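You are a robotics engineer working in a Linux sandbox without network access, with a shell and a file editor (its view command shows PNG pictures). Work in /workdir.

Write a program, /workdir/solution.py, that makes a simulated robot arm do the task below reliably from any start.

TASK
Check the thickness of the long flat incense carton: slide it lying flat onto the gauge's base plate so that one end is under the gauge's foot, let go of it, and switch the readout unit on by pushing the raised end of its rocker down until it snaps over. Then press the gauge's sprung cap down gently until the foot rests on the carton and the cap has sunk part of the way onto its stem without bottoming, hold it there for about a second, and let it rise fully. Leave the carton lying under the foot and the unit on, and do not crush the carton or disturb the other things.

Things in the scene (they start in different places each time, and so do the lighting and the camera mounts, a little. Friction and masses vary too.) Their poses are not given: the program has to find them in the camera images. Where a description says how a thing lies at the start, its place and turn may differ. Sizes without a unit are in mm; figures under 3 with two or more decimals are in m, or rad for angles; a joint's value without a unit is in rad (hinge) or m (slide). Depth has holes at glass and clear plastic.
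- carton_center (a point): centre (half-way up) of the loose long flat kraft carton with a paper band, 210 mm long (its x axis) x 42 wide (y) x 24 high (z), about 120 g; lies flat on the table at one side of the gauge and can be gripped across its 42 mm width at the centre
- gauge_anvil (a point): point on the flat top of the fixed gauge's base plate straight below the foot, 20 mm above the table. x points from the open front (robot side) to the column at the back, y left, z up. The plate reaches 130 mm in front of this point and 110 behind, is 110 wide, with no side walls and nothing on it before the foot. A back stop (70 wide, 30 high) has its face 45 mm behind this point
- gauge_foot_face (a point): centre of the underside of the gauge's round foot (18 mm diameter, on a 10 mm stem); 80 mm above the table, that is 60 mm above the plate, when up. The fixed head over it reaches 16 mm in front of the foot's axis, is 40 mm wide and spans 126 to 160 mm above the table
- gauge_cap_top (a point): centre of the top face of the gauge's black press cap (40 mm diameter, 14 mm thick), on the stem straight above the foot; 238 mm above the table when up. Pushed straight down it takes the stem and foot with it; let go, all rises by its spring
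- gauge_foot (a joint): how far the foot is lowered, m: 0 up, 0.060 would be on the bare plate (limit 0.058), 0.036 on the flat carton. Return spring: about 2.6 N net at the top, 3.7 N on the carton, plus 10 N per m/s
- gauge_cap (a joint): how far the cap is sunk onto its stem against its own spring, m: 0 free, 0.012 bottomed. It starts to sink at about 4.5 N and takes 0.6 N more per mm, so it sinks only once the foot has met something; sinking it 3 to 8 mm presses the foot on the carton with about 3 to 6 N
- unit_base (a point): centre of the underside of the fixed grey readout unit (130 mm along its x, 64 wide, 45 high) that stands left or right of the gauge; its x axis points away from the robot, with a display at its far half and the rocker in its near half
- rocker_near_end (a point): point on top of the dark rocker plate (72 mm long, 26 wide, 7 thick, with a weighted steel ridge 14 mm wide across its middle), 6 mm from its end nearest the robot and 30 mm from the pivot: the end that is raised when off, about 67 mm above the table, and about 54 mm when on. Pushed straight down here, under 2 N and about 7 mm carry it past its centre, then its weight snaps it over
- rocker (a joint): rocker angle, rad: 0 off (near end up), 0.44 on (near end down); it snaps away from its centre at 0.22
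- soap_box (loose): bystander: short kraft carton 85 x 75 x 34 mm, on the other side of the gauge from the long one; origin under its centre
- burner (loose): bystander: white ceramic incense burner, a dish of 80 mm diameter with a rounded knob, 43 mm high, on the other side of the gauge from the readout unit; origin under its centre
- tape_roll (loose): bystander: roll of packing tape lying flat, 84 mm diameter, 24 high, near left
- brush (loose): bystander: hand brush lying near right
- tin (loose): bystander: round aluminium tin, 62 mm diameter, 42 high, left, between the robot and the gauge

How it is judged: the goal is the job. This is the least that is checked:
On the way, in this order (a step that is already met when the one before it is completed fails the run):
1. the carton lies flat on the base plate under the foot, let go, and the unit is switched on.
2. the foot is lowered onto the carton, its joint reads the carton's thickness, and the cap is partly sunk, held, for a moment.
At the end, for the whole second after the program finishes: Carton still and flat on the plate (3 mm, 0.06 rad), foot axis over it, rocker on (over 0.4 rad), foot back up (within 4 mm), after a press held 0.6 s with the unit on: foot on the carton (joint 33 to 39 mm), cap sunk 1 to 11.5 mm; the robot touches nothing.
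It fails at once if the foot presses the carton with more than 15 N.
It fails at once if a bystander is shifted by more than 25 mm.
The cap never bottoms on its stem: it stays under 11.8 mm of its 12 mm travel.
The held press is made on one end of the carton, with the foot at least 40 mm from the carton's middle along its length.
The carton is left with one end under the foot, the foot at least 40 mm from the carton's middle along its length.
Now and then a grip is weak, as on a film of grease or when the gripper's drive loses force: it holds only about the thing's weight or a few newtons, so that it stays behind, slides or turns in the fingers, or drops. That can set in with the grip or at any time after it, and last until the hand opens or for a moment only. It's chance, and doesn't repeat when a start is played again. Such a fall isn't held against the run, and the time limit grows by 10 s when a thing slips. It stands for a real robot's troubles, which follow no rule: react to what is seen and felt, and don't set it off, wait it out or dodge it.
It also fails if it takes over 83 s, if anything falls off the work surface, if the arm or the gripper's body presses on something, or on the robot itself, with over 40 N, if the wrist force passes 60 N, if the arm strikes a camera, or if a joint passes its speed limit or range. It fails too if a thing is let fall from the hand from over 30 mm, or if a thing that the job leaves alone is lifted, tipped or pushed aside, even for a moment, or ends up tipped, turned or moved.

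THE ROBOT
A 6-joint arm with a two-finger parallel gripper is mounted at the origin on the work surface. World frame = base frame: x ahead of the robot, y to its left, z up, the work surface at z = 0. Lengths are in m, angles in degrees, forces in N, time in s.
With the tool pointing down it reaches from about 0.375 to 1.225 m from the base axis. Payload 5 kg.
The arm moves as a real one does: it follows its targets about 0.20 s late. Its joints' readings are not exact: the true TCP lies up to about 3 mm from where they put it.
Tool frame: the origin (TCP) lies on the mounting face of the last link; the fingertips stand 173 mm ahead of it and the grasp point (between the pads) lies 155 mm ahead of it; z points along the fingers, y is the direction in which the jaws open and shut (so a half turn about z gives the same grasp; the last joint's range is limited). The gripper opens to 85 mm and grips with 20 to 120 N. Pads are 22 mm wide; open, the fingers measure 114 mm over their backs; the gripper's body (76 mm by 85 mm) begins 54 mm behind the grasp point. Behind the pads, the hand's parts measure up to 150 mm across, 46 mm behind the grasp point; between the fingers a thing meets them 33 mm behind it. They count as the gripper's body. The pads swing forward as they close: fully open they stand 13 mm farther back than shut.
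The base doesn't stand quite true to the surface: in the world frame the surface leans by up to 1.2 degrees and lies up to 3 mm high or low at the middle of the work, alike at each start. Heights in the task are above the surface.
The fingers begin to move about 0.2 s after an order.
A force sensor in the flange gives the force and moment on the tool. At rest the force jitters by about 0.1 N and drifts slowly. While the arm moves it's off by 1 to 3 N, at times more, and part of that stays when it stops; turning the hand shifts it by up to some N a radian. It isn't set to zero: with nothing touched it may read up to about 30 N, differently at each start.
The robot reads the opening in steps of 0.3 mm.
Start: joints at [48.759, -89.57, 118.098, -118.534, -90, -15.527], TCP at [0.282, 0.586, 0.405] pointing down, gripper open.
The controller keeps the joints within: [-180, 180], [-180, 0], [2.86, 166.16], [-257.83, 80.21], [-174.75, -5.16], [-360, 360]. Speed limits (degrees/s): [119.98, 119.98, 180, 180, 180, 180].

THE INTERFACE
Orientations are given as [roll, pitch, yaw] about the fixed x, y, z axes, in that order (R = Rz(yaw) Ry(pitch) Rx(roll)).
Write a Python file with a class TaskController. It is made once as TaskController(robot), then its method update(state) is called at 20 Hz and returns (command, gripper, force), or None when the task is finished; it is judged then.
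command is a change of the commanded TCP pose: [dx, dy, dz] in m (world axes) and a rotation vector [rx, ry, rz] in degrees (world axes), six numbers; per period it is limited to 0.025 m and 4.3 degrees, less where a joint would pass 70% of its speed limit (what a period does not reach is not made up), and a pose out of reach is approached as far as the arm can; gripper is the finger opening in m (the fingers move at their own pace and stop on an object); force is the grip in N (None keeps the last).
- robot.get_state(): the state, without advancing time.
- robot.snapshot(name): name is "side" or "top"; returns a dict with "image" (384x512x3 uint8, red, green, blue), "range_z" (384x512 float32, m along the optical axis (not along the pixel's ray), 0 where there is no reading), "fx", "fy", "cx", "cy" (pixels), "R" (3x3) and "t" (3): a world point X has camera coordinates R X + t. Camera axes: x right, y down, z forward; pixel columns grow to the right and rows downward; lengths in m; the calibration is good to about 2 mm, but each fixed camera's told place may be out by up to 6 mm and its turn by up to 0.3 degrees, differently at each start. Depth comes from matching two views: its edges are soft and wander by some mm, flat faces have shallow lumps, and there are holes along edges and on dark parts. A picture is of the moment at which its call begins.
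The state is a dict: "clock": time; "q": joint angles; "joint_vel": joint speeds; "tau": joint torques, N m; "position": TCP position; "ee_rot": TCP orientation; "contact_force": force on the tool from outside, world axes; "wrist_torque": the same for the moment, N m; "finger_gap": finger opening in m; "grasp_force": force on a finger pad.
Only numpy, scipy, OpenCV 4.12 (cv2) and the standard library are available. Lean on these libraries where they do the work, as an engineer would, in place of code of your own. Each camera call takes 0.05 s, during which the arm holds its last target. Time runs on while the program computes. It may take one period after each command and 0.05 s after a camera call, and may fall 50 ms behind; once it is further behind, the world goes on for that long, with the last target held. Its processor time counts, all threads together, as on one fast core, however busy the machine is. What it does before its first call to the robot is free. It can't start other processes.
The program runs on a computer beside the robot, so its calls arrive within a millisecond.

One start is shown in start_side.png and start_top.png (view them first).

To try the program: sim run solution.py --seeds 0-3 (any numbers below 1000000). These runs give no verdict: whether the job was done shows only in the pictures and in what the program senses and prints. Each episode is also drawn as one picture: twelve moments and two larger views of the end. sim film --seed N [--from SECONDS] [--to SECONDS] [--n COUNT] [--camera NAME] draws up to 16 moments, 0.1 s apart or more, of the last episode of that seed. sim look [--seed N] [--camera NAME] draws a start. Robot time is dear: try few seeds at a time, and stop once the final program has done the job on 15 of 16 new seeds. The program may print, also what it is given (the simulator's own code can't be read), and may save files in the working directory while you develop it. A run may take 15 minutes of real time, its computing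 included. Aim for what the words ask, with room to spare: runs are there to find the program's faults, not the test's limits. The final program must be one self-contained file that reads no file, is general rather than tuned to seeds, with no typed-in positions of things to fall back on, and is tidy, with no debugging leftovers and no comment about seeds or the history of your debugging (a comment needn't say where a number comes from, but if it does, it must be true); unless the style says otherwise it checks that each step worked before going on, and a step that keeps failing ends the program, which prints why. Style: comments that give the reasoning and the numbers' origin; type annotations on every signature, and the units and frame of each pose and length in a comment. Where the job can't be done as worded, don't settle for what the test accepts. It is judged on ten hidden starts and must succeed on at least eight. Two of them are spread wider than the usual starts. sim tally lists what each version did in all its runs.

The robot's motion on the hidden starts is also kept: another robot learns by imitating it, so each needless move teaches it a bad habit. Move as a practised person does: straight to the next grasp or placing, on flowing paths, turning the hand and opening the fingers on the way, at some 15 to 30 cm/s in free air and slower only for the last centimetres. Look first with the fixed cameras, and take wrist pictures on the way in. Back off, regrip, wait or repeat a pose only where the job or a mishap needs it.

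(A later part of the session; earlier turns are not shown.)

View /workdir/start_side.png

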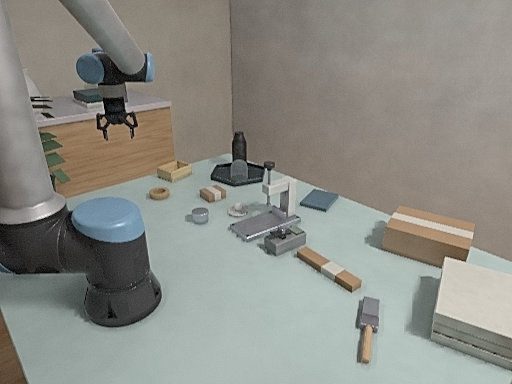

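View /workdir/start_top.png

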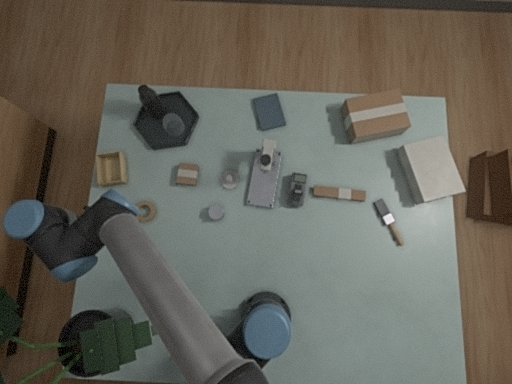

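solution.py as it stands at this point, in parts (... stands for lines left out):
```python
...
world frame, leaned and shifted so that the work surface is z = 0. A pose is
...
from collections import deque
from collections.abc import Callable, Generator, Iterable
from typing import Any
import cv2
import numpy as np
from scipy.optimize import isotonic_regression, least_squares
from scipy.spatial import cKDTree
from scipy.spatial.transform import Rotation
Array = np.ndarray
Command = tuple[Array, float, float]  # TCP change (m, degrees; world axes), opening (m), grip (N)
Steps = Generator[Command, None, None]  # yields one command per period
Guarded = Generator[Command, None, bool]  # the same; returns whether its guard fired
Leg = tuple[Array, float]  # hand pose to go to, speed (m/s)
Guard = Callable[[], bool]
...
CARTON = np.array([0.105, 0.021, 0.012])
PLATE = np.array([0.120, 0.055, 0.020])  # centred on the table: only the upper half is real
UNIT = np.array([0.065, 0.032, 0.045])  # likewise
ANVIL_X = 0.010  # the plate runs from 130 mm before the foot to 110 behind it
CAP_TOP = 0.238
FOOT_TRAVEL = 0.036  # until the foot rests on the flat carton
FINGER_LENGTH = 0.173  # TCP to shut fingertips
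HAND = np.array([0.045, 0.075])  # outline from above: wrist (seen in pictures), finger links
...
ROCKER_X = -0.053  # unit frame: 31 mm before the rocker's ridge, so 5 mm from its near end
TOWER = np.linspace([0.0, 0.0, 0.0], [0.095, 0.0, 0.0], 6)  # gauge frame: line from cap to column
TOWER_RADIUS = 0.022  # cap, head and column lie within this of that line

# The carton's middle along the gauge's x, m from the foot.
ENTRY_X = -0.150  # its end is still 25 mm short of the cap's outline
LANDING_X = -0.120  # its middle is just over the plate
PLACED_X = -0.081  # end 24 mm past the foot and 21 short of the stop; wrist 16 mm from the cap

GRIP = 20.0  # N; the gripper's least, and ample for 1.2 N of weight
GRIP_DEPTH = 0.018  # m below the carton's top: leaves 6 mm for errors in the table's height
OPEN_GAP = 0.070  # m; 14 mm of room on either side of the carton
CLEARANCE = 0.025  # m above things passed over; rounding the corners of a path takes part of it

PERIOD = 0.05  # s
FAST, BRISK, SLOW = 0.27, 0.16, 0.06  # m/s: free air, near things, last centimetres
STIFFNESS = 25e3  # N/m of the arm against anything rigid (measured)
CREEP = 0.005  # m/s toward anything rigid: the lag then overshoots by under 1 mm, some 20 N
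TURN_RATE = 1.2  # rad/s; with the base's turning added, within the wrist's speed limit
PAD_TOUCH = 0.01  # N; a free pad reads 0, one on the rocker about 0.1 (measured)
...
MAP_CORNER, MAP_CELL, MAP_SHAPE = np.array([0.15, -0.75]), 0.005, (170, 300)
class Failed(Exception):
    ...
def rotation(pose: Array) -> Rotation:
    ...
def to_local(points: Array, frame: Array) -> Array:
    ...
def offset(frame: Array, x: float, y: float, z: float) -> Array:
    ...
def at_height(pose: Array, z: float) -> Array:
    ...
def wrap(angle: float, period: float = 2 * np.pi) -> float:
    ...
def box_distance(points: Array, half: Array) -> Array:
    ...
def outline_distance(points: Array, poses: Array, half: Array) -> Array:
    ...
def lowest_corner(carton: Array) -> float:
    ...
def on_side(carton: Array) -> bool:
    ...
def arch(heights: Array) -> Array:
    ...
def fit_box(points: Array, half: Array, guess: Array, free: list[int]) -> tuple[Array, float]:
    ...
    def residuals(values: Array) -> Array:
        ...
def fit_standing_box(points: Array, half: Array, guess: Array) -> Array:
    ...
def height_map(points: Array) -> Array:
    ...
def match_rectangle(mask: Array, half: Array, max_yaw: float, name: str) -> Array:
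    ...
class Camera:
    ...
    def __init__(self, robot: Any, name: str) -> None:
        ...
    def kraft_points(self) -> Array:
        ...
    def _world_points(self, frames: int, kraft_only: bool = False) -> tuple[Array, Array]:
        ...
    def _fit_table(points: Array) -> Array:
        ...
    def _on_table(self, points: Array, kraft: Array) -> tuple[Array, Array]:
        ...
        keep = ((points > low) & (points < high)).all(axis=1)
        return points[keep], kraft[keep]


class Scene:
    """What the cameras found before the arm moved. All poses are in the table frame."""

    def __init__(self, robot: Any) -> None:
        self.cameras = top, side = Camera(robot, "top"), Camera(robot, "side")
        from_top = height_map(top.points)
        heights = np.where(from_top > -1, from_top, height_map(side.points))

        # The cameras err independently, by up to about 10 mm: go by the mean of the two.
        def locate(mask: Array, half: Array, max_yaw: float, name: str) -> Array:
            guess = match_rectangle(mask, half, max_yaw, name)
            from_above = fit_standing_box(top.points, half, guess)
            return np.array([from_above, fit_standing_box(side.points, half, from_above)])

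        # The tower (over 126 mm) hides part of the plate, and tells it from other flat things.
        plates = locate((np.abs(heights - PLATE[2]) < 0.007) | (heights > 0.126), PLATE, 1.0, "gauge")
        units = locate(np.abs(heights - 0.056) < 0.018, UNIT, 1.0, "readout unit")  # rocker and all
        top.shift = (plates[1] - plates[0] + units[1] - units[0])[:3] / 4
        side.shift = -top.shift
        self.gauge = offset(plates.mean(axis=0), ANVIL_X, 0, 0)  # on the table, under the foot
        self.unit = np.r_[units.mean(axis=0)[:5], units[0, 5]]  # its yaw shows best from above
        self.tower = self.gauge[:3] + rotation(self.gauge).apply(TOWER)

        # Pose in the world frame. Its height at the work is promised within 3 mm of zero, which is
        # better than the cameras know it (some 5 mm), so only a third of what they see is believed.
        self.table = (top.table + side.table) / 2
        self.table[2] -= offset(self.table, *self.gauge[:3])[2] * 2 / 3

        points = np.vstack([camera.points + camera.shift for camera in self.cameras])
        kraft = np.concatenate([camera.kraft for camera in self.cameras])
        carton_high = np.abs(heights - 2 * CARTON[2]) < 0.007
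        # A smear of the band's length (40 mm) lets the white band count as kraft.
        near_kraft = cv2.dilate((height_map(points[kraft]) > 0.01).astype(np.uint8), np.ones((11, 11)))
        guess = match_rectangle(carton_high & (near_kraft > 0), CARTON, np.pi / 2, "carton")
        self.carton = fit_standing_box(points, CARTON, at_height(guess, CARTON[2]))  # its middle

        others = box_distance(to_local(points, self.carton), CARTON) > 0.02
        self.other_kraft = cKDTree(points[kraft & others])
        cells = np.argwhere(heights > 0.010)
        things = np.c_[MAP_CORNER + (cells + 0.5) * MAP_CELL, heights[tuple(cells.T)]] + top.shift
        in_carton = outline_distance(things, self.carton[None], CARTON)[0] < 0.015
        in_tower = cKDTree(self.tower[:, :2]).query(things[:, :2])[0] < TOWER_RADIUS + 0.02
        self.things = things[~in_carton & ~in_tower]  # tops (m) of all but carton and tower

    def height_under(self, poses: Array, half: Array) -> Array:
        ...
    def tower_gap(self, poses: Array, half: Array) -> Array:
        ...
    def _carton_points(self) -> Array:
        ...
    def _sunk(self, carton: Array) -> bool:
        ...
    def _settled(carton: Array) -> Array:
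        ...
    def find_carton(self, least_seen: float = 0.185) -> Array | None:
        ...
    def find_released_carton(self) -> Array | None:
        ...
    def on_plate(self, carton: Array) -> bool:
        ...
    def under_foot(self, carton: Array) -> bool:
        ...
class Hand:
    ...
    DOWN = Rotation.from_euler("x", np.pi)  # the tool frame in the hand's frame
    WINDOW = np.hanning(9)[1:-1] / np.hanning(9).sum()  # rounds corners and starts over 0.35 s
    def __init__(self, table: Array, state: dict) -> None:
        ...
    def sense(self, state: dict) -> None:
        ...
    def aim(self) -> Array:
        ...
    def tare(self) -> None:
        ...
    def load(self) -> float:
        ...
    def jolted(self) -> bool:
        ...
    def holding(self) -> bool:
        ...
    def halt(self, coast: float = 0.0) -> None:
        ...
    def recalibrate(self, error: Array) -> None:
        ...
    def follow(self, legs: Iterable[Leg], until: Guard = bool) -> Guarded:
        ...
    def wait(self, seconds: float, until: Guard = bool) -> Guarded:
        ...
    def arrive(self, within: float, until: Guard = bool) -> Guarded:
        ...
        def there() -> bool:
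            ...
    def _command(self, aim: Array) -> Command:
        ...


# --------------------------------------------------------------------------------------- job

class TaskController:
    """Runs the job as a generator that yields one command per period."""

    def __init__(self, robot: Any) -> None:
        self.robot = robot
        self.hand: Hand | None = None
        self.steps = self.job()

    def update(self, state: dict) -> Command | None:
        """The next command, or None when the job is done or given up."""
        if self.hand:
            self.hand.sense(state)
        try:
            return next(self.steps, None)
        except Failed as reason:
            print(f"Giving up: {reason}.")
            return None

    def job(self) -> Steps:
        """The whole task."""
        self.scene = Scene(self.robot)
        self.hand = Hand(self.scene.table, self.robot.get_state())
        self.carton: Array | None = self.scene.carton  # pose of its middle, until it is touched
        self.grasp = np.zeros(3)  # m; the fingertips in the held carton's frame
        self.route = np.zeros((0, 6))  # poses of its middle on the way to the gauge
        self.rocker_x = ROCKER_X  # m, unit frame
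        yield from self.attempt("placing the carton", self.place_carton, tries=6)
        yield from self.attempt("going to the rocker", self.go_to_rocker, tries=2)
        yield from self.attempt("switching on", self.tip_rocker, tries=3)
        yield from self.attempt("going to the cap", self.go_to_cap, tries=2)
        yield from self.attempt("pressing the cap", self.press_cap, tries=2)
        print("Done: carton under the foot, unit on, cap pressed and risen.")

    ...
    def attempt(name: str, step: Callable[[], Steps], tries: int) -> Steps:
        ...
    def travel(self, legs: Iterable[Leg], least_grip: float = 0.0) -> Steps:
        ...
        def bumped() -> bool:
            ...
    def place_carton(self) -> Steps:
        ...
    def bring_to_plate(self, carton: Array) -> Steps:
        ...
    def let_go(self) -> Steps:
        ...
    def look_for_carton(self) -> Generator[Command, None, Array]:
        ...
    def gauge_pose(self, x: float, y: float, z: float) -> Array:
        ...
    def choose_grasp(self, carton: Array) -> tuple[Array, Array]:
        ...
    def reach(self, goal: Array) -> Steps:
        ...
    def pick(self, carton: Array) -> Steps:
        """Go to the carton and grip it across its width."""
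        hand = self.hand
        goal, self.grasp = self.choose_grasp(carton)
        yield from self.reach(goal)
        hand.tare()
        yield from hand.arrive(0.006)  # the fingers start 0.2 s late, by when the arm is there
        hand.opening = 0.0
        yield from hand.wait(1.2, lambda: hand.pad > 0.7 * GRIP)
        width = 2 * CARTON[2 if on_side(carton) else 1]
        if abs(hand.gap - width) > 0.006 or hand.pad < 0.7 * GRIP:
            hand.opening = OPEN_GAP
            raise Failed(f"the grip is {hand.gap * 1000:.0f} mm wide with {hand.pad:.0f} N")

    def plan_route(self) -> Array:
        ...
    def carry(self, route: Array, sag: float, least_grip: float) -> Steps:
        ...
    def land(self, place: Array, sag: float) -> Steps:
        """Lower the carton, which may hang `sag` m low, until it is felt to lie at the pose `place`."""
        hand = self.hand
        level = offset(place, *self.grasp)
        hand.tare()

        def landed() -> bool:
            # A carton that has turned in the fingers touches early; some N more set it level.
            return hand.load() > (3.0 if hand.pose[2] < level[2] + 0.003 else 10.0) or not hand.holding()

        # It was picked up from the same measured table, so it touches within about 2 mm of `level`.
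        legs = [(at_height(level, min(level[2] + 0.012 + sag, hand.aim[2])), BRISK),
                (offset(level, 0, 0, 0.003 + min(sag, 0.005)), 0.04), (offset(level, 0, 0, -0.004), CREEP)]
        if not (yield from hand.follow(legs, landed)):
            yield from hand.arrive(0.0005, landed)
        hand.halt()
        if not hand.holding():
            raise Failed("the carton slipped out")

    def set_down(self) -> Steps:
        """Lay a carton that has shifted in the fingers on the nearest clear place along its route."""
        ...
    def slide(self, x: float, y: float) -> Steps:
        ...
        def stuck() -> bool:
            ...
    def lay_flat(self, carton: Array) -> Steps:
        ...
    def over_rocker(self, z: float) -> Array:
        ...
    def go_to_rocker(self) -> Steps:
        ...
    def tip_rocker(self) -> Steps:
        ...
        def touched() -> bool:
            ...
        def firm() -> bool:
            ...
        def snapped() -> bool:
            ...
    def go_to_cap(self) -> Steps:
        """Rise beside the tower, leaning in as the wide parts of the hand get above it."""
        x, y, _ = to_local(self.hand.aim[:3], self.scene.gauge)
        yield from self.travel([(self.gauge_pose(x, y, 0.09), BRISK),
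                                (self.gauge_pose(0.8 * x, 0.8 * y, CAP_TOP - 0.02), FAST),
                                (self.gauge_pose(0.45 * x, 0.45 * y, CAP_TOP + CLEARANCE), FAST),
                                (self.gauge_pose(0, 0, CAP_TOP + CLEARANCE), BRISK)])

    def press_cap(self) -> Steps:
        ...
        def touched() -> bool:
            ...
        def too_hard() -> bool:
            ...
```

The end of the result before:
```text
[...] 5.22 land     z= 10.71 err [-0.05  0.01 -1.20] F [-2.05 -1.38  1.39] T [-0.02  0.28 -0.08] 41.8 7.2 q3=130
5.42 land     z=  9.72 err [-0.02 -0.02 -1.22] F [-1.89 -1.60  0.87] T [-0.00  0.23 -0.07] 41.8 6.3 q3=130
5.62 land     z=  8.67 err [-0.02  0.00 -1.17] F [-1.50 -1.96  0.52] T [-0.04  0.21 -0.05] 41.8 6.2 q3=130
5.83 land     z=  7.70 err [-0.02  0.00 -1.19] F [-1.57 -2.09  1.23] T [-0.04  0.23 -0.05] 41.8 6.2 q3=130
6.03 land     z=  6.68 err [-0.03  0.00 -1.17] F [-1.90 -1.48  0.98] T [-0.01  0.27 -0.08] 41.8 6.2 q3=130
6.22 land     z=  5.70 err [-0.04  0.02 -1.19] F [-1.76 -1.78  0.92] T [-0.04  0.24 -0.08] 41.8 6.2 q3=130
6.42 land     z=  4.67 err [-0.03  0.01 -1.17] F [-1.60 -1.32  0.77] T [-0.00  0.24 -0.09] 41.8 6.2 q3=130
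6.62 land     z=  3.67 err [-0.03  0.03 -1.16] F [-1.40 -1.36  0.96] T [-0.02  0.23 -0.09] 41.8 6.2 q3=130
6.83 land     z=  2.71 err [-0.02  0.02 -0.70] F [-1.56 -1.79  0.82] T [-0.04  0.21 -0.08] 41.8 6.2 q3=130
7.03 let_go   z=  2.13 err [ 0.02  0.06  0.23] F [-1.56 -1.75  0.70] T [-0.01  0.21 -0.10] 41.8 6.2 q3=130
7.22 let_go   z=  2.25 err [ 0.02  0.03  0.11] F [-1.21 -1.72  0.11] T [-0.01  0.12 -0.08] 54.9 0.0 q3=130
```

```bash
cd /workdir; python3 - <<'E'
s=open('solution.py').read()
def rep(a,b):
    global s
    assert s.count(a)==1,(s.count(a),a)
    s=s.replace(a,b)
def between(a,b,new):
    global s
    i=s.index(a);j=s.index(b,i);s=s[:i]+new+s[j:]
between("        # It was picked up from the same","        if not (yield from hand.follow(legs, landed))",'''        # It was picked up from the same measured table, so it touches within about 2 mm of `level`.
        stages = [(0.012 + sag, BRISK), (0.003 + min(sag, 0.005), 0.04), (-0.004, CREEP)]  # m above, m/s
        if hand.pad < FIRM_GRIP:  # it will slide in the fingers rather than be felt
            stages[-1] = (0.0, 0.02)
        legs = [(at_height(level, min(level[2] + above, hand.aim[2])), speed) for above, speed in stages]
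''')
s=s.replace("0.7 * GRIP","FIRM_GRIP")
rep("GRIP_DEPTH = 0.018","FIRM_GRIP = 0.7 * GRIP  # N on a pad; less is a weak grip\nGRIP_DEPTH = 0.018")
rep("        cells = np.argwhere(heights > 0.010)\n","        heights = cv2.medianBlur(heights.astype(np.float32), 3)  # lone cells are depth noise\n        cells = np.argwhere(heights > 0.010)\n")
rep("(self.gauge_pose(x, y, 0.09), BRISK)","(self.gauge_pose(x, y, max(z, 0.09)), BRISK)")
rep("x, y, _ = to_local(self.hand.aim[:3], self.scene.gauge)","x, y, z = to_local(self.hand.aim[:3], self.scene.gauge)")
between("    def __init__(self, robot: Any) -> None:\n        self.robot = robot\n        self.hand","    def update(",'''    scene: Scene
    hand: Hand | None = None
    carton: Array | None  # pose of its middle as first seen; None once it has been touched

    def __init__(self, robot: Any) -> None:
        self.robot = robot
        self.grasp = np.zeros(3)  # m; the fingertips in the held carton's frame
        self.route = np.zeros((0, 6))  # poses of the carton's middle on its way to the gauge
        self.rocker_x = ROCKER_X  # m, unit frame; where to push
        self.steps = self.job()

''')
between("        self.carton: Array | None = self.scene.carton",'        yield from self.attempt("placing',"        self.carton = self.scene.carton\n")
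open('solution.py','w').write(s)
E
cat solution.py; awk 'length>105{print FILENAME": "FNR" "length}' solution.py
```

```text
"""Check the thickness of the incense carton on the gauge.

The fixed cameras locate the gauge, the readout unit and the carton. The hand lays the carton on
the front of the plate and slides it under the foot, tips the rocker and presses the cap. The
cameras are good to some mm only, so every height that matters is found by touch.

Units are m, rad, s and N. Positions are in the *table frame* unless a comment says otherwise: the
world frame, leaned and shifted so that the work surface is z = 0. A pose is
[x, y, z, roll, pitch, yaw] with R = Rz Ry Rx. The hand's pose is that of its shut fingertips; with
all angles zero it points straight down and its jaws move along y.
"""
from collections import deque
from collections.abc import Callable, Generator, Iterable
from typing import Any

import cv2
import numpy as np
from scipy.optimize import isotonic_regression, least_squares
from scipy.spatial import cKDTree
from scipy.spatial.transform import Rotation

Array = np.ndarray
Command = tuple[Array, float, float]  # TCP change (m, degrees; world axes), opening (m), grip (N)
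Steps = Generator[Command, None, None]  # yields one command per period
Guarded = Generator[Command, None, bool]  # the same; returns whether its guard fired
Leg = tuple[Array, float]  # hand pose to go to, speed (m/s)
Guard = Callable[[], bool]

# Sizes from the task description, m. Boxes are given by half their edges.
CARTON = np.array([0.105, 0.021, 0.012])
PLATE = np.array([0.120, 0.055, 0.020])  # centred on the table: only the upper half is real
UNIT = np.array([0.065, 0.032, 0.045])  # likewise
ANVIL_X = 0.010  # the plate runs from 130 mm before the foot to 110 behind it
CAP_TOP = 0.238
FOOT_TRAVEL = 0.036  # until the foot rests on the flat carton
FINGER_LENGTH = 0.173  # TCP to shut fingertips
HAND = np.array([0.045, 0.075])  # outline from above: wrist (seen in pictures), finger links

# Measured in depth pictures, m.
ROCKER_X = -0.053  # unit frame: 31 mm before the rocker's ridge, so 5 mm from its near end
TOWER = np.linspace([0.0, 0.0, 0.0], [0.095, 0.0, 0.0], 6)  # gauge frame: line from cap to column
TOWER_RADIUS = 0.022  # cap, head and column lie within this of that line

# The carton's middle along the gauge's x, m from the foot.
ENTRY_X = -0.150  # its end is still 25 mm short of the cap's outline
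LANDING_X = -0.120  # its middle is just over the plate
PLACED_X = -0.081  # end 24 mm past the foot and 21 short of the stop; wrist 16 mm from the cap

GRIP = 20.0  # N; the gripper's least, and ample for 1.2 N of weight
FIRM_GRIP = 0.7 * GRIP  # N on a pad; less is a weak grip
GRIP_DEPTH = 0.018  # m below the carton's top: leaves 6 mm for errors in the table's height
OPEN_GAP = 0.070  # m; 14 mm of room on either side of the carton
CLEARANCE = 0.025  # m above things passed over; rounding the corners of a path takes part of it

PERIOD = 0.05  # s
FAST, BRISK, SLOW = 0.27, 0.16, 0.06  # m/s: free air, near things, last centimetres
STIFFNESS = 25e3  # N/m of the arm against anything rigid (measured)
CREEP = 0.005  # m/s toward anything rigid: the lag then overshoots by under 1 mm, some 20 N
TURN_RATE = 1.2  # rad/s; with the base's turning added, within the wrist's speed limit
PAD_TOUCH = 0.01  # N; a free pad reads 0, one on the rocker about 0.1 (measured)

# The height map covers the table in front of the robot: its corner (x, y) and cell size in m.
MAP_CORNER, MAP_CELL, MAP_SHAPE = np.array([0.15, -0.75]), 0.005, (170, 300)


class Failed(Exception):
    """A step did not work; the message says what was seen or felt."""


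# ---------------------------------------------------------------------------------- geometry

def rotation(pose: Array) -> Rotation:
    """The orientation of a pose."""
    return Rotation.from_euler("xyz", pose[3:])


def to_local(points: Array, frame: Array) -> Array:
    """Points (m) in the frame of the pose `frame`."""
    return (points - frame[:3]) @ rotation(frame).as_matrix()


def offset(frame: Array, x: float, y: float, z: float) -> Array:
    """The pose `frame`, moved along its own axes (m)."""
    return np.r_[frame[:3] + rotation(frame).apply([x, y, z]), frame[3:]]


def at_height(pose: Array, z: float) -> Array:
    """The pose moved straight up or down to z (m)."""
    return np.r_[pose[:2], z, pose[3:]]


def wrap(angle: float, period: float = 2 * np.pi) -> float:
    """The angle (rad) brought within half a period of zero."""
    return (angle + period / 2) % period - period / 2


def box_distance(points: Array, half: Array) -> Array:
    """Signed distance (m) from a centred box or rectangle, of points in its frame."""
    beyond = np.abs(points) - half
    return np.linalg.norm(np.maximum(beyond, 0), axis=-1) + np.minimum(beyond.max(axis=-1), 0)


def outline_distance(points: Array, poses: Array, half: Array) -> Array:
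    """Distance seen from above (m) of every point (columns) from a rectangle at every pose (rows)."""
    delta = points[:, 0] - poses[:, [0]] + 1j * (points[:, 1] - poses[:, [1]])
    local = delta * np.exp(-1j * poses[:, [5]])
    return box_distance(np.stack([local.real, local.imag], axis=-1), half[:2])


def lowest_corner(carton: Array) -> float:
    """Height (m) of the lowest point of a carton at this pose."""
    return carton[2] - np.abs(rotation(carton).as_matrix()[2]) @ CARTON


def on_side(carton: Array) -> bool:
    """Whether a carton at this pose has fallen on its narrow side, too far for the jaws to right it."""
    return bool(abs(carton[3]) > 0.9)


def arch(heights: Array) -> Array:
    """The shortest profile over evenly spaced heights (m): a taut string, whose slope only falls."""
    slopes = isotonic_regression(np.diff(heights), increasing=False).x
    return heights[0] + np.r_[0.0, np.cumsum(slopes)]


# ------------------------------------------------------------------------------------ vision

def fit_box(points: Array, half: Array, guess: Array, free: list[int]) -> tuple[Array, float]:
    """Fit the `free` entries of a box's pose to points on it; returns the pose and the misfit."""
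    pose = guess.copy()

    def residuals(values: Array) -> Array:
        pose[free] = values
        return box_distance(to_local(points, pose), half)

    # Depth noise is about 3 mm; the robust loss discounts soft edges and neighbouring things.
    fit = least_squares(residuals, guess[free], loss="cauchy", f_scale=0.003, x_scale="jac",
                        ftol=1e-4, max_nfev=25)
    pose[free] = fit.x
    return pose, fit.cost


def fit_standing_box(points: Array, half: Array, guess: Array) -> Array:
    """Refine x, y and yaw of a box standing on the table, from a cloud of the whole scene."""
    raised = points[points[:, 2] > 0.008]
    pose = guess
    for reach in (0.015, 0.007):  # m: first as far as the cameras can disagree, then the noise
        near = raised[box_distance(to_local(raised, pose), half) < reach]
        if len(near) < 40:
            raise Failed("a thing is hidden from one of the cameras")
        pose, _ = fit_box(near, half, pose, [0, 1, 5])
    return pose


def height_map(points: Array) -> Array:
    """The highest point (m) in each cell of the map; -1 where there is none."""
    heights = np.full(MAP_SHAPE, -1.0)
    cells = ((points[:, :2] - MAP_CORNER) / MAP_CELL).astype(int).clip(0, np.array(MAP_SHAPE) - 1)
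    np.maximum.at(heights, (cells[:, 0], cells[:, 1]), points[:, 2])
    return heights


def match_rectangle(mask: Array, half: Array, max_yaw: float, name: str) -> Array:
    """The pose on the table at which a rectangle best fills the map's mask, with its rim empty."""
    grid = np.mgrid[-28:29, -28:29].reshape(2, -1).T * MAP_CELL
    poses = np.zeros((int(2 * max_yaw / np.radians(5)) + 1, 6))
    poses[:, 5] = np.linspace(-max_yaw, max_yaw, len(poses))
    scores = []
    for pose, distance in zip(poses, outline_distance(grid, poses, half)):
        inside, rim = distance < 0, (distance > 0.005) & (distance < 0.02)
        kernel = (inside / inside.sum() - rim / rim.sum()).reshape(57, 57).astype(np.float32)
        score = cv2.filter2D(mask.astype(np.float32), -1, kernel, borderType=cv2.BORDER_CONSTANT)
        cell = np.unravel_index(score.argmax(), MAP_SHAPE)
        pose[:2] = MAP_CORNER + (np.array(cell) + 0.5) * MAP_CELL
        scores.append(score[cell])
    if max(scores) < 0.45:  # 1 is a perfect match; the right things give 0.8 and more (measured)
        raise Failed(f"the {name} is not to be seen")
    return poses[np.argmax(scores)]


class Camera:
    """A fixed camera whose points are referred to the table as this camera sees it."""

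    def __init__(self, robot: Any, name: str) -> None:
        self.robot, self.name = robot, name
        points, kraft = self._world_points(frames=3)
        self.table = self._fit_table(points)  # pose of the table frame in the world frame
        self.shift = np.zeros(3)  # m; brings this camera into agreement with the other
        self.points, self.kraft = self._on_table(points, kraft)

    def kraft_points(self) -> Array:
        """Fresh points (m) of everything kraft-coloured that stands on the table."""
        points, _ = self._on_table(*self._world_points(frames=1, kraft_only=True))
        return points[points[:, 2] > 0.005] + self.shift

    def _world_points(self, frames: int, kraft_only: bool = False) -> tuple[Array, Array]:
        """Points (m, world frame) averaged over some frames, and which of them are kraft-coloured."""
        shots = [self.robot.snapshot(self.name) for _ in range(frames)]
        shot, depths = shots[0], np.array([each["range_z"] for each in shots])
        readings = (depths > 0).sum(axis=0)
        self.heading = shot["R"][2]  # the optical axis, world frame
        red, _, blue = cv2.split(cv2.blur(shot["image"], (3, 3)))
        # Measured: red / blue is about 1.45 on the carton and under 1.1 on the gauge and the unit.
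        kraft = red > 1.17 * blue + 3  # the 3 keeps out the noise of dark parts
        rows, columns = np.nonzero((2 * readings > frames) & (kraft | (not kraft_only)))
        z = depths.sum(axis=0)[rows, columns] / readings[rows, columns]
        seen = np.c_[(columns - shot["cx"]) / shot["fx"] * z, (rows - shot["cy"]) / shot["fy"] * z, z]
        return (seen - shot["t"]) @ shot["R"], kraft[rows, columns]

    @staticmethod
    def _fit_table(points: Array) -> Array:
        """Pose (world frame) of the plane through the points (m) that lie near z = 0 before the robot."""
        near = points[(np.abs(points - [0.55, 0.0, 0.0]) < [0.35, 0.55, 0.03]).all(axis=1)]
        design, on_plane = np.c_[near[:, :2], np.ones(len(near))], np.ones(len(near), bool)
        for tolerance in (0.010, 0.006, 0.004, 0.004):
            plane = np.linalg.lstsq(design[on_plane], near[on_plane, 2], rcond=None)[0]
            on_plane = np.abs(design @ plane - near[:, 2]) < tolerance
        return np.array([0.0, 0.0, plane[2], plane[1], -plane[0], 0.0])

    def _on_table(self, points: Array, kraft: Array) -> tuple[Array, Array]:
        """Those world points that lie over the map and below the raised arm, in the table frame."""
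        points = to_local(points, self.table)
        low, high = np.r_[MAP_CORNER, -0.02], np.r_[MAP_CORNER + np.array(MAP_SHAPE) * MAP_CELL, 0.2]
        keep = ((points > low) & (points < high)).all(axis=1)
        return points[keep], kraft[keep]


class Scene:
    """What the cameras found before the arm moved. All poses are in the table frame."""

    def __init__(self, robot: Any) -> None:
        self.cameras = top, side = Camera(robot, "top"), Camera(robot, "side")
        from_top = height_map(top.points)
        heights = np.where(from_top > -1, from_top, height_map(side.points))

        # The cameras err independently, by up to about 10 mm: go by the mean of the two.
        def locate(mask: Array, half: Array, max_yaw: float, name: str) -> Array:
            guess = match_rectangle(mask, half, max_yaw, name)
            from_above = fit_standing_box(top.points, half, guess)
            return np.array([from_above, fit_standing_box(side.points, half, from_above)])

        # The tower (over 126 mm) hides part of the plate, and tells it from other flat things.
        plates = locate((np.abs(heights - PLATE[2]) < 0.007) | (heights > 0.126), PLATE, 1.0, "gauge")
        units = locate(np.abs(heights - 0.056) < 0.018, UNIT, 1.0, "readout unit")  # rocker and all
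        top.shift = (plates[1] - plates[0] + units[1] - units[0])[:3] / 4
        side.shift = -top.shift
        self.gauge = offset(plates.mean(axis=0), ANVIL_X, 0, 0)  # on the table, under the foot
        self.unit = np.r_[units.mean(axis=0)[:5], units[0, 5]]  # its yaw shows best from above
        self.tower = self.gauge[:3] + rotation(self.gauge).apply(TOWER)

        # Pose in the world frame. Its height at the work is promised within 3 mm of zero, which is
        # better than the cameras know it (some 5 mm), so only a third of what they see is believed.
        self.table = (top.table + side.table) / 2
        self.table[2] -= offset(self.table, *self.gauge[:3])[2] * 2 / 3

        points = np.vstack([camera.points + camera.shift for camera in self.cameras])
        kraft = np.concatenate([camera.kraft for camera in self.cameras])
        carton_high = np.abs(heights - 2 * CARTON[2]) < 0.007
        # A smear of the band's length (40 mm) lets the white band count as kraft.
        near_kraft = cv2.dilate((height_map(points[kraft]) > 0.01).astype(np.uint8), np.ones((11, 11)))
        guess = match_rectangle(carton_high & (near_kraft > 0), CARTON, np.pi / 2, "carton")
        self.carton = fit_standing_box(points, CARTON, at_height(guess, CARTON[2]))  # its middle

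        others = box_distance(to_local(points, self.carton), CARTON) > 0.02
        self.other_kraft = cKDTree(points[kraft & others])
        heights = cv2.medianBlur(heights.astype(np.float32), 3)  # lone cells are depth noise
        cells = np.argwhere(heights > 0.010)
        things = np.c_[MAP_CORNER + (cells + 0.5) * MAP_CELL, heights[tuple(cells.T)]] + top.shift
        in_carton = outline_distance(things, self.carton[None], CARTON)[0] < 0.015
        in_tower = cKDTree(self.tower[:, :2]).query(things[:, :2])[0] < TOWER_RADIUS + 0.02
        self.things = things[~in_carton & ~in_tower]  # tops (m) of all but carton and tower

    def height_under(self, poses: Array, half: Array) -> Array:
        """Height (m) of the tallest thing under a rectangle at each pose; the tower is left out."""
        reach = np.hypot(*half[:2])
        near = self.things[cKDTree(poses[:, :2]).query(self.things[:, :2])[0] < reach]
        return np.where(outline_distance(near, poses, half) < 0, near[:, 2], 0).max(axis=1, initial=0)

    def tower_gap(self, poses: Array, half: Array) -> Array:
        """Room (m), seen from above, between the gauge's tower and a rectangle at each pose."""
        return outline_distance(self.tower, poses, half).min(axis=1) - TOWER_RADIUS

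    def _carton_points(self) -> Array:
< truncated lines 284-564 >
...ening = OPEN_GAP
        yield from self.hand.wait(1.0, lambda: self.hand.gap > OPEN_GAP - 0.015)

    def look_for_carton(self) -> Generator[Command, None, Array]:
        """Open the hand and return the carton's pose, moving the arm only as far as it hides it."""
        hand = self.hand
        yield from self.let_go()
        high = at_height(hand.aim, CAP_TOP + 2 * CLEARANCE)
        aside = high.copy()  # swung about the base to the left, away from the side camera
        bearing = min(np.arctan2(high[1], high[0]) + 0.7, 1.2)
        aside[:2] = 0.55 * np.cos(bearing), 0.55 * np.sin(bearing)
        for vantage in (hand.aim, at_height(high, min(hand.aim[2] + 0.08, high[2])), high, aside):
            yield from self.travel([(vantage, FAST)])
            yield from hand.arrive(0.01)
            if (carton := self.scene.find_carton()) is not None:
                return carton
        raise Failed("the carton is not to be seen")

    def gauge_pose(self, x: float, y: float, z: float) -> Array:
        """A pose square to the gauge at a point of its frame (m), with the yaw nearest the hand's."""
        pose = offset(self.scene.gauge, x, y, z)
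        pose[5] = self.hand.aim[5] + wrap(pose[5] - self.hand.aim[5])
        return pose

    def choose_grasp(self, carton: Array) -> tuple[Array, Array]:
        """The hand's pose for taking the carton, and the fingertips' place in the carton's frame (m).

        The end toward the hand's +x goes under the foot. The middle is best, as the weight has no
        lever there; a grasp further back serves when a fallen carton lies close to something.
        A carton on its narrow side is described as a flat one with the same underside.
        """
        hand, scene = self.hand, self.scene
        taller = CARTON[1] - CARTON[2] if on_side(carton) else 0.0  # m, by half
        options = []
        for half_turns in (0, 1):
            turn = wrap(carton[5] + half_turns * np.pi - scene.gauge[5])
            frame = np.r_[carton[:3] - [0, 0, taller], 0.0, carton[4] * (-1) ** half_turns, scene.gauge[5] + turn]
            turning = abs(frame[5] - hand.aim[5]) + 1.2 * abs(turn)  # turning it loaded weighs more
            for back in (0.0, 0.02, 0.04, 0.06, 0.08):
                grasp = np.array([-back, 0.0, CARTON[2] + 2 * taller - GRIP_DEPTH])
                pose = offset(frame, *grasp)
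                fingers = np.array([offset(pose, 0, side * (OPEN_GAP / 2 + 0.004), 0) for side in (-1, 1)])
                blocked = scene.height_under(fingers, np.array([0.014, 0.012])).max() > pose[2] + 0.004
                if not blocked and scene.tower_gap(pose[None], HAND)[0] > 0.006:
                    options.append((turning + 30 * back, pose, grasp))
        if not options:
            raise Failed("there is no room for the fingers beside the carton")
        return min(options, key=lambda option: option[0])[1:]

    def reach(self, goal: Array) -> Steps:
        """Fly over whatever is in the way, opening the fingers, and come down astride the carton."""
        hand, scene = self.hand, self.scene
        hand.opening = OPEN_GAP
        if np.linalg.norm((goal - hand.aim)[:2]) > 0.01 or abs(goal[5] - hand.aim[5]) > 0.1:
            path = np.linspace(hand.aim, offset(goal, 0, 0, 0.055), 40)
            floor = np.maximum(scene.height_under(path, HAND), goal[2] + GRIP_DEPTH) + CLEARANCE
            room = scene.tower_gap(path, HAND)
            floor[room < min(CLEARANCE, room[0], room[-1]) - 0.005] = CAP_TOP + CLEARANCE
            path[:, 2] = arch(np.maximum(path[:, 2], floor))
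            yield from self.travel([(pose, FAST) for pose in path])
        if hand.aim[2] > goal[2] + 0.02:
            yield from self.travel([(offset(goal, 0, 0, 0.02), BRISK)])
        yield from self.travel([(goal, SLOW)])

    def pick(self, carton: Array) -> Steps:
        """Go to the carton and grip it across its width."""
        hand = self.hand
        goal, self.grasp = self.choose_grasp(carton)
        yield from self.reach(goal)
        hand.tare()
        yield from hand.arrive(0.006)  # the fingers start 0.2 s late, by when the arm is there
        hand.opening = 0.0
        yield from hand.wait(1.2, lambda: hand.pad > FIRM_GRIP)
        width = 2 * CARTON[2 if on_side(carton) else 1]
        if abs(hand.gap - width) > 0.006 or hand.pad < FIRM_GRIP:
            hand.opening = OPEN_GAP
            raise Failed(f"the grip is {hand.gap * 1000:.0f} mm wide with {hand.pad:.0f} N")

    def plan_route(self) -> Array:
        """Level poses of the carton's middle, from where it is held to the open front of the gauge.

        It is a Bezier curve, bowed toward the robot as little as lets carton and hand pass the tower.
        """
        scene = self.scene
        start = offset(self.hand.aim, *-self.grasp) * [1, 1, 1, 0, 0, 1]
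        end = self.gauge_pose(ENTRY_X, 0, start[2])
        side = to_local(start[:3], scene.gauge)[1]
        share = np.linspace(0, 1, 40)[:, None]
        options = []
        for bow in (0.01, 0.04, 0.07, 0.10):
            corner = self.gauge_pose(ENTRY_X - bow, side / 3, start[2])
            route = (1 - share) ** 2 * start + 2 * share * (1 - share) * corner + share ** 2 * end
            room = np.minimum(scene.tower_gap(route, CARTON), scene.tower_gap(route, HAND))
            options.append((np.minimum(room, 0.02).sum() - 0.05 * bow, route))
        return max(options, key=lambda option: option[0])[1]

    def carry(self, route: Array, sag: float, least_grip: float) -> Steps:
        """Take the carton along a route, in a low arch; `sag` (m) is how much lower it may hang."""
        floor = self.scene.height_under(route, CARTON + 0.012) + CARTON[2] + CLEARANCE + sag
        floor[0] = max(floor[0], route[0, 2] + CLEARANCE)
        legs = [(offset(at_height(pose, z), *self.grasp), FAST if 0 < index < len(route) - 6 else BRISK)
                for index, (pose, z) in enumerate(zip(route, arch(floor)))]
        yield from self.travel(legs, least_grip)

    def land(self, place: Array, sag: float) -> Steps:
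        """Lower the carton, which may hang `sag` m low, until it is felt to lie at the pose `place`."""
        hand = self.hand
        level = offset(place, *self.grasp)
        hand.tare()

        def landed() -> bool:
            # A carton that has turned in the fingers touches early; some N more set it level.
            return hand.load() > (3.0 if hand.pose[2] < level[2] + 0.003 else 10.0) or not hand.holding()

        # It was picked up from the same measured table, so it touches within about 2 mm of `level`.
        stages = [(0.012 + sag, BRISK), (0.003 + min(sag, 0.005), 0.04), (-0.004, CREEP)]  # m above, m/s
        if hand.pad < FIRM_GRIP:  # it will slide in the fingers rather than be felt
            stages[-1] = (0.0, 0.02)
        legs = [(at_height(level, min(level[2] + above, hand.aim[2])), speed) for above, speed in stages]
        if not (yield from hand.follow(legs, landed)):
            yield from hand.arrive(0.0005, landed)
        hand.halt()
        if not hand.holding():
            raise Failed("the carton slipped out")

    def set_down(self) -> Steps:
        """Lay a carton that has shifted in the fingers on the nearest clear place along its route."""
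        scene, route = self.scene, self.route
        middle = offset(self.hand.aim, *-self.grasp)
        seen = scene.find_carton(least_seen=0.12)
        sag = 0.05 if seen is None else np.clip(middle[2] - CARTON[2] - lowest_corner(seen), 0, 0.1)
        here = np.linalg.norm(route[:, :2] - middle[:2], axis=1).argmin()
        clear = np.flatnonzero(scene.height_under(route, CARTON + 0.015) == 0)
        rest = min([*clear, len(route) - 1], key=lambda index: abs(index - here))
        if abs(rest - here) > 1:
            way = route[np.linspace(here, rest, abs(rest - here) + 1).round().astype(int)]
            way[0, 2] = middle[2] - CLEARANCE  # no lower than it is now
            yield from self.carry(way, sag + 0.01, least_grip=0.1)
        if rest in clear:
            yield from self.land(at_height(route[rest], CARTON[2]), sag)
        else:
            yield from self.land(self.gauge_pose(LANDING_X, 0, PLATE[2] + CARTON[2]), sag)
            yield from self.slide(PLACED_X, 0.0)

    def slide(self, x: float, y: float) -> Steps:
        """Slide the carton, bearing lightly on the plate, until its middle is at (x, y) (m, gauge frame)."""
        hand = self.hand
        yield from hand.wait(0.2)  # the push of the touchdown fades
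        height = hand.aim[2] + max(hand.load() - 8.0, 0.0) / STIFFNESS  # ease a push of over 8 N
        legs = [(at_height(hand.aim, height), SLOW), (self.gauge_pose(x + self.grasp[0], y, height), SLOW)]

        def stuck() -> bool:
            return np.linalg.norm(hand.forces[-1] - hand.zero) > 25.0  # far above its friction

        if (yield from hand.follow(legs, stuck)) or (yield from hand.arrive(0.005, stuck)):
            hand.halt()

    def lay_flat(self, carton: Array) -> Steps:
        """Stand a carton that fell on its narrow side on the plate, where there is room, and tip it over."""
        hand = self.hand
        yield from self.bring_to_plate(carton)
        yield from self.slide(-0.100, -0.028)  # tipping takes its middle 33 mm to the left
        yield from self.let_go()
        # The right pad, which stands 8 mm higher when open, meets it after 23 mm. The point pushed
        # swings about the far lower edge, at first rising at 45 degrees; so does the pad, lest its
        # friction hold the carton down. After 34 mm the carton is well past its balance at 30 degrees.
        start = hand.aim
        push = [(0.021, -0.005), (0.035, 0.008), (0.057, 0.013)]  # m: left, up
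        yield from self.travel([(offset(start, 0, left, up), 0.04) for left, up in push])
        yield from hand.wait(0.6)

    # ----- the rocker

    def over_rocker(self, z: float) -> Array:
        """The hand's pose at height z (m) over the rocker's near end, square to the gauge."""
        return np.r_[offset(self.scene.unit, self.rocker_x, 0, z)[:3], self.gauge_pose(0, 0, 0)[3:]]

    def go_to_rocker(self) -> Steps:
        """Rise from the carton and swing round the front of the tower, shutting the fingers."""
        hand = self.hand
        goal = self.over_rocker(0.095)  # 20 mm above the rocker's ridge
        x, y, _ = to_local((hand.aim + goal)[:3] / 2, self.scene.gauge)
        yield from self.travel([(at_height(hand.aim, max(hand.aim[2], 0.075)), BRISK)])
        hand.opening = 0.0
        yield from self.travel([(self.gauge_pose(min(x, PLACED_X - 0.01), y, 0.10), FAST), (goal, BRISK)])

    def tip_rocker(self) -> Steps:
        """Push the rocker's near end down until it is felt to fall away from the fingertips.

        Measured: the fingertips meet its edge at 68 mm, it snaps 7.5 mm lower, and its rigid stop
        comes 12 mm lower. Its force is lost in the wrist's noise, but the pads feel it.
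        """
        hand = self.hand
        yield from self.travel([(self.over_rocker(0.074), SLOW)])
        hand.tare()

        def touched() -> bool:
            return hand.pad > PAD_TOUCH and hand.gap < 0.002

        def firm() -> bool:
            return hand.load() > 5.0

        search = [(self.over_rocker(0.061), 0.015), (self.over_rocker(0.050), CREEP)]
        found = yield from hand.follow(search, lambda: touched() or firm())
        top = hand.pose[2]

        def snapped() -> bool:
            return hand.pose[2] < top - 0.007 and not touched()

        if found and not (yield from hand.follow([(self.over_rocker(top - 0.0092), 0.015)], firm)):
            yield from hand.wait(1.0, lambda: snapped() or firm())
        if found and snapped():
            return
        hand.halt()
        if firm() and hand.pose[2] < 0.061:  # it lies on its stop: on as well
            return
        self.rocker_x += -0.008 if found else 0.008  # away from the ridge, or onto the plate
        yield from hand.follow([(at_height(hand.aim, 0.09), BRISK), (self.over_rocker(0.09), SLOW)])
        raise Failed("the rocker did not snap over" if found else "the rocker was not felt")

    # ----- the cap

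    def go_to_cap(self) -> Steps:
        """Rise beside the tower, leaning in as the wide parts of the hand get above it."""
        x, y, z = to_local(self.hand.aim[:3], self.scene.gauge)
        yield from self.travel([(self.gauge_pose(x, y, max(z, 0.09)), BRISK),
                                (self.gauge_pose(0.8 * x, 0.8 * y, CAP_TOP - 0.02), FAST),
                                (self.gauge_pose(0.45 * x, 0.45 * y, CAP_TOP + CLEARANCE), FAST),
                                (self.gauge_pose(0, 0, CAP_TOP + CLEARANCE), BRISK)])

    def press_cap(self) -> Steps:
        """Lower the foot onto the carton, sink the cap half-way, hold for a second and let it rise."""
        hand = self.hand
        sink = 0.0055  # m; the middle of the 3 to 8 mm asked for, which takes 4.5 + 5.5 * 0.6 = 7.8 N
        above = self.gauge_pose(0, 0, CAP_TOP + CLEARANCE)
        yield from self.travel([(at_height(above, CAP_TOP + 0.008), SLOW)])
        hand.tare()
        speed = 0.03  # m/s; the damper adds only 0.3 N

        def touched() -> bool:
            return hand.pad > 0.3 or hand.load() > 4.0  # the spring pushes back with 2.6 N at once

        def too_hard() -> bool:
            return hand.load() > 11.0  # the cap would bottom at 11.7 N

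        trouble = "the cap was not felt"
        if (yield from hand.follow([(at_height(above, CAP_TOP - 0.025), speed)], touched)):
            top = hand.pose[2] + speed * PERIOD / 2  # the touch came within the last period
            legs = [(at_height(above, top - FOOT_TRAVEL + 0.002), speed),
                    (at_height(above, top - FOOT_TRAVEL - sink), 0.012)]
            if (yield from hand.follow(legs, too_hard)) or (yield from hand.arrive(0.001, too_hard)):
                hand.halt()
                trouble = "the cap went hard too soon"
            else:
                yield from hand.wait(1.0)
                hold = np.mean(hand.forces, axis=0)[2] - hand.zero[2]
                # With nothing under the foot it would be 3.9 N.
                trouble = "" if hold > 5.5 else f"the cap pushes back with only {hold:.1f} N"
            # The cap follows the fingertips up, and should leave them where they first met it.
            yield from hand.follow([(above, 0.08)], lambda: not touched())
            yield from hand.wait(1.0, lambda: not touched())
            if hand.pose[2] < top - 0.004:
                trouble = trouble or "the cap did not rise fully"
        yield from hand.follow([(above, 0.08)])
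        yield from hand.arrive(0.003)
        if trouble:
            raise Failed(trouble)
solution.py: 212 106
solution.py: 398 107
solution.py: 515 108
solution.py: 600 114
solution.py: 605 107
solution.py: 709 109
solution.py: 713 107
solution.py: 722 109
solution.py: 748 106
```

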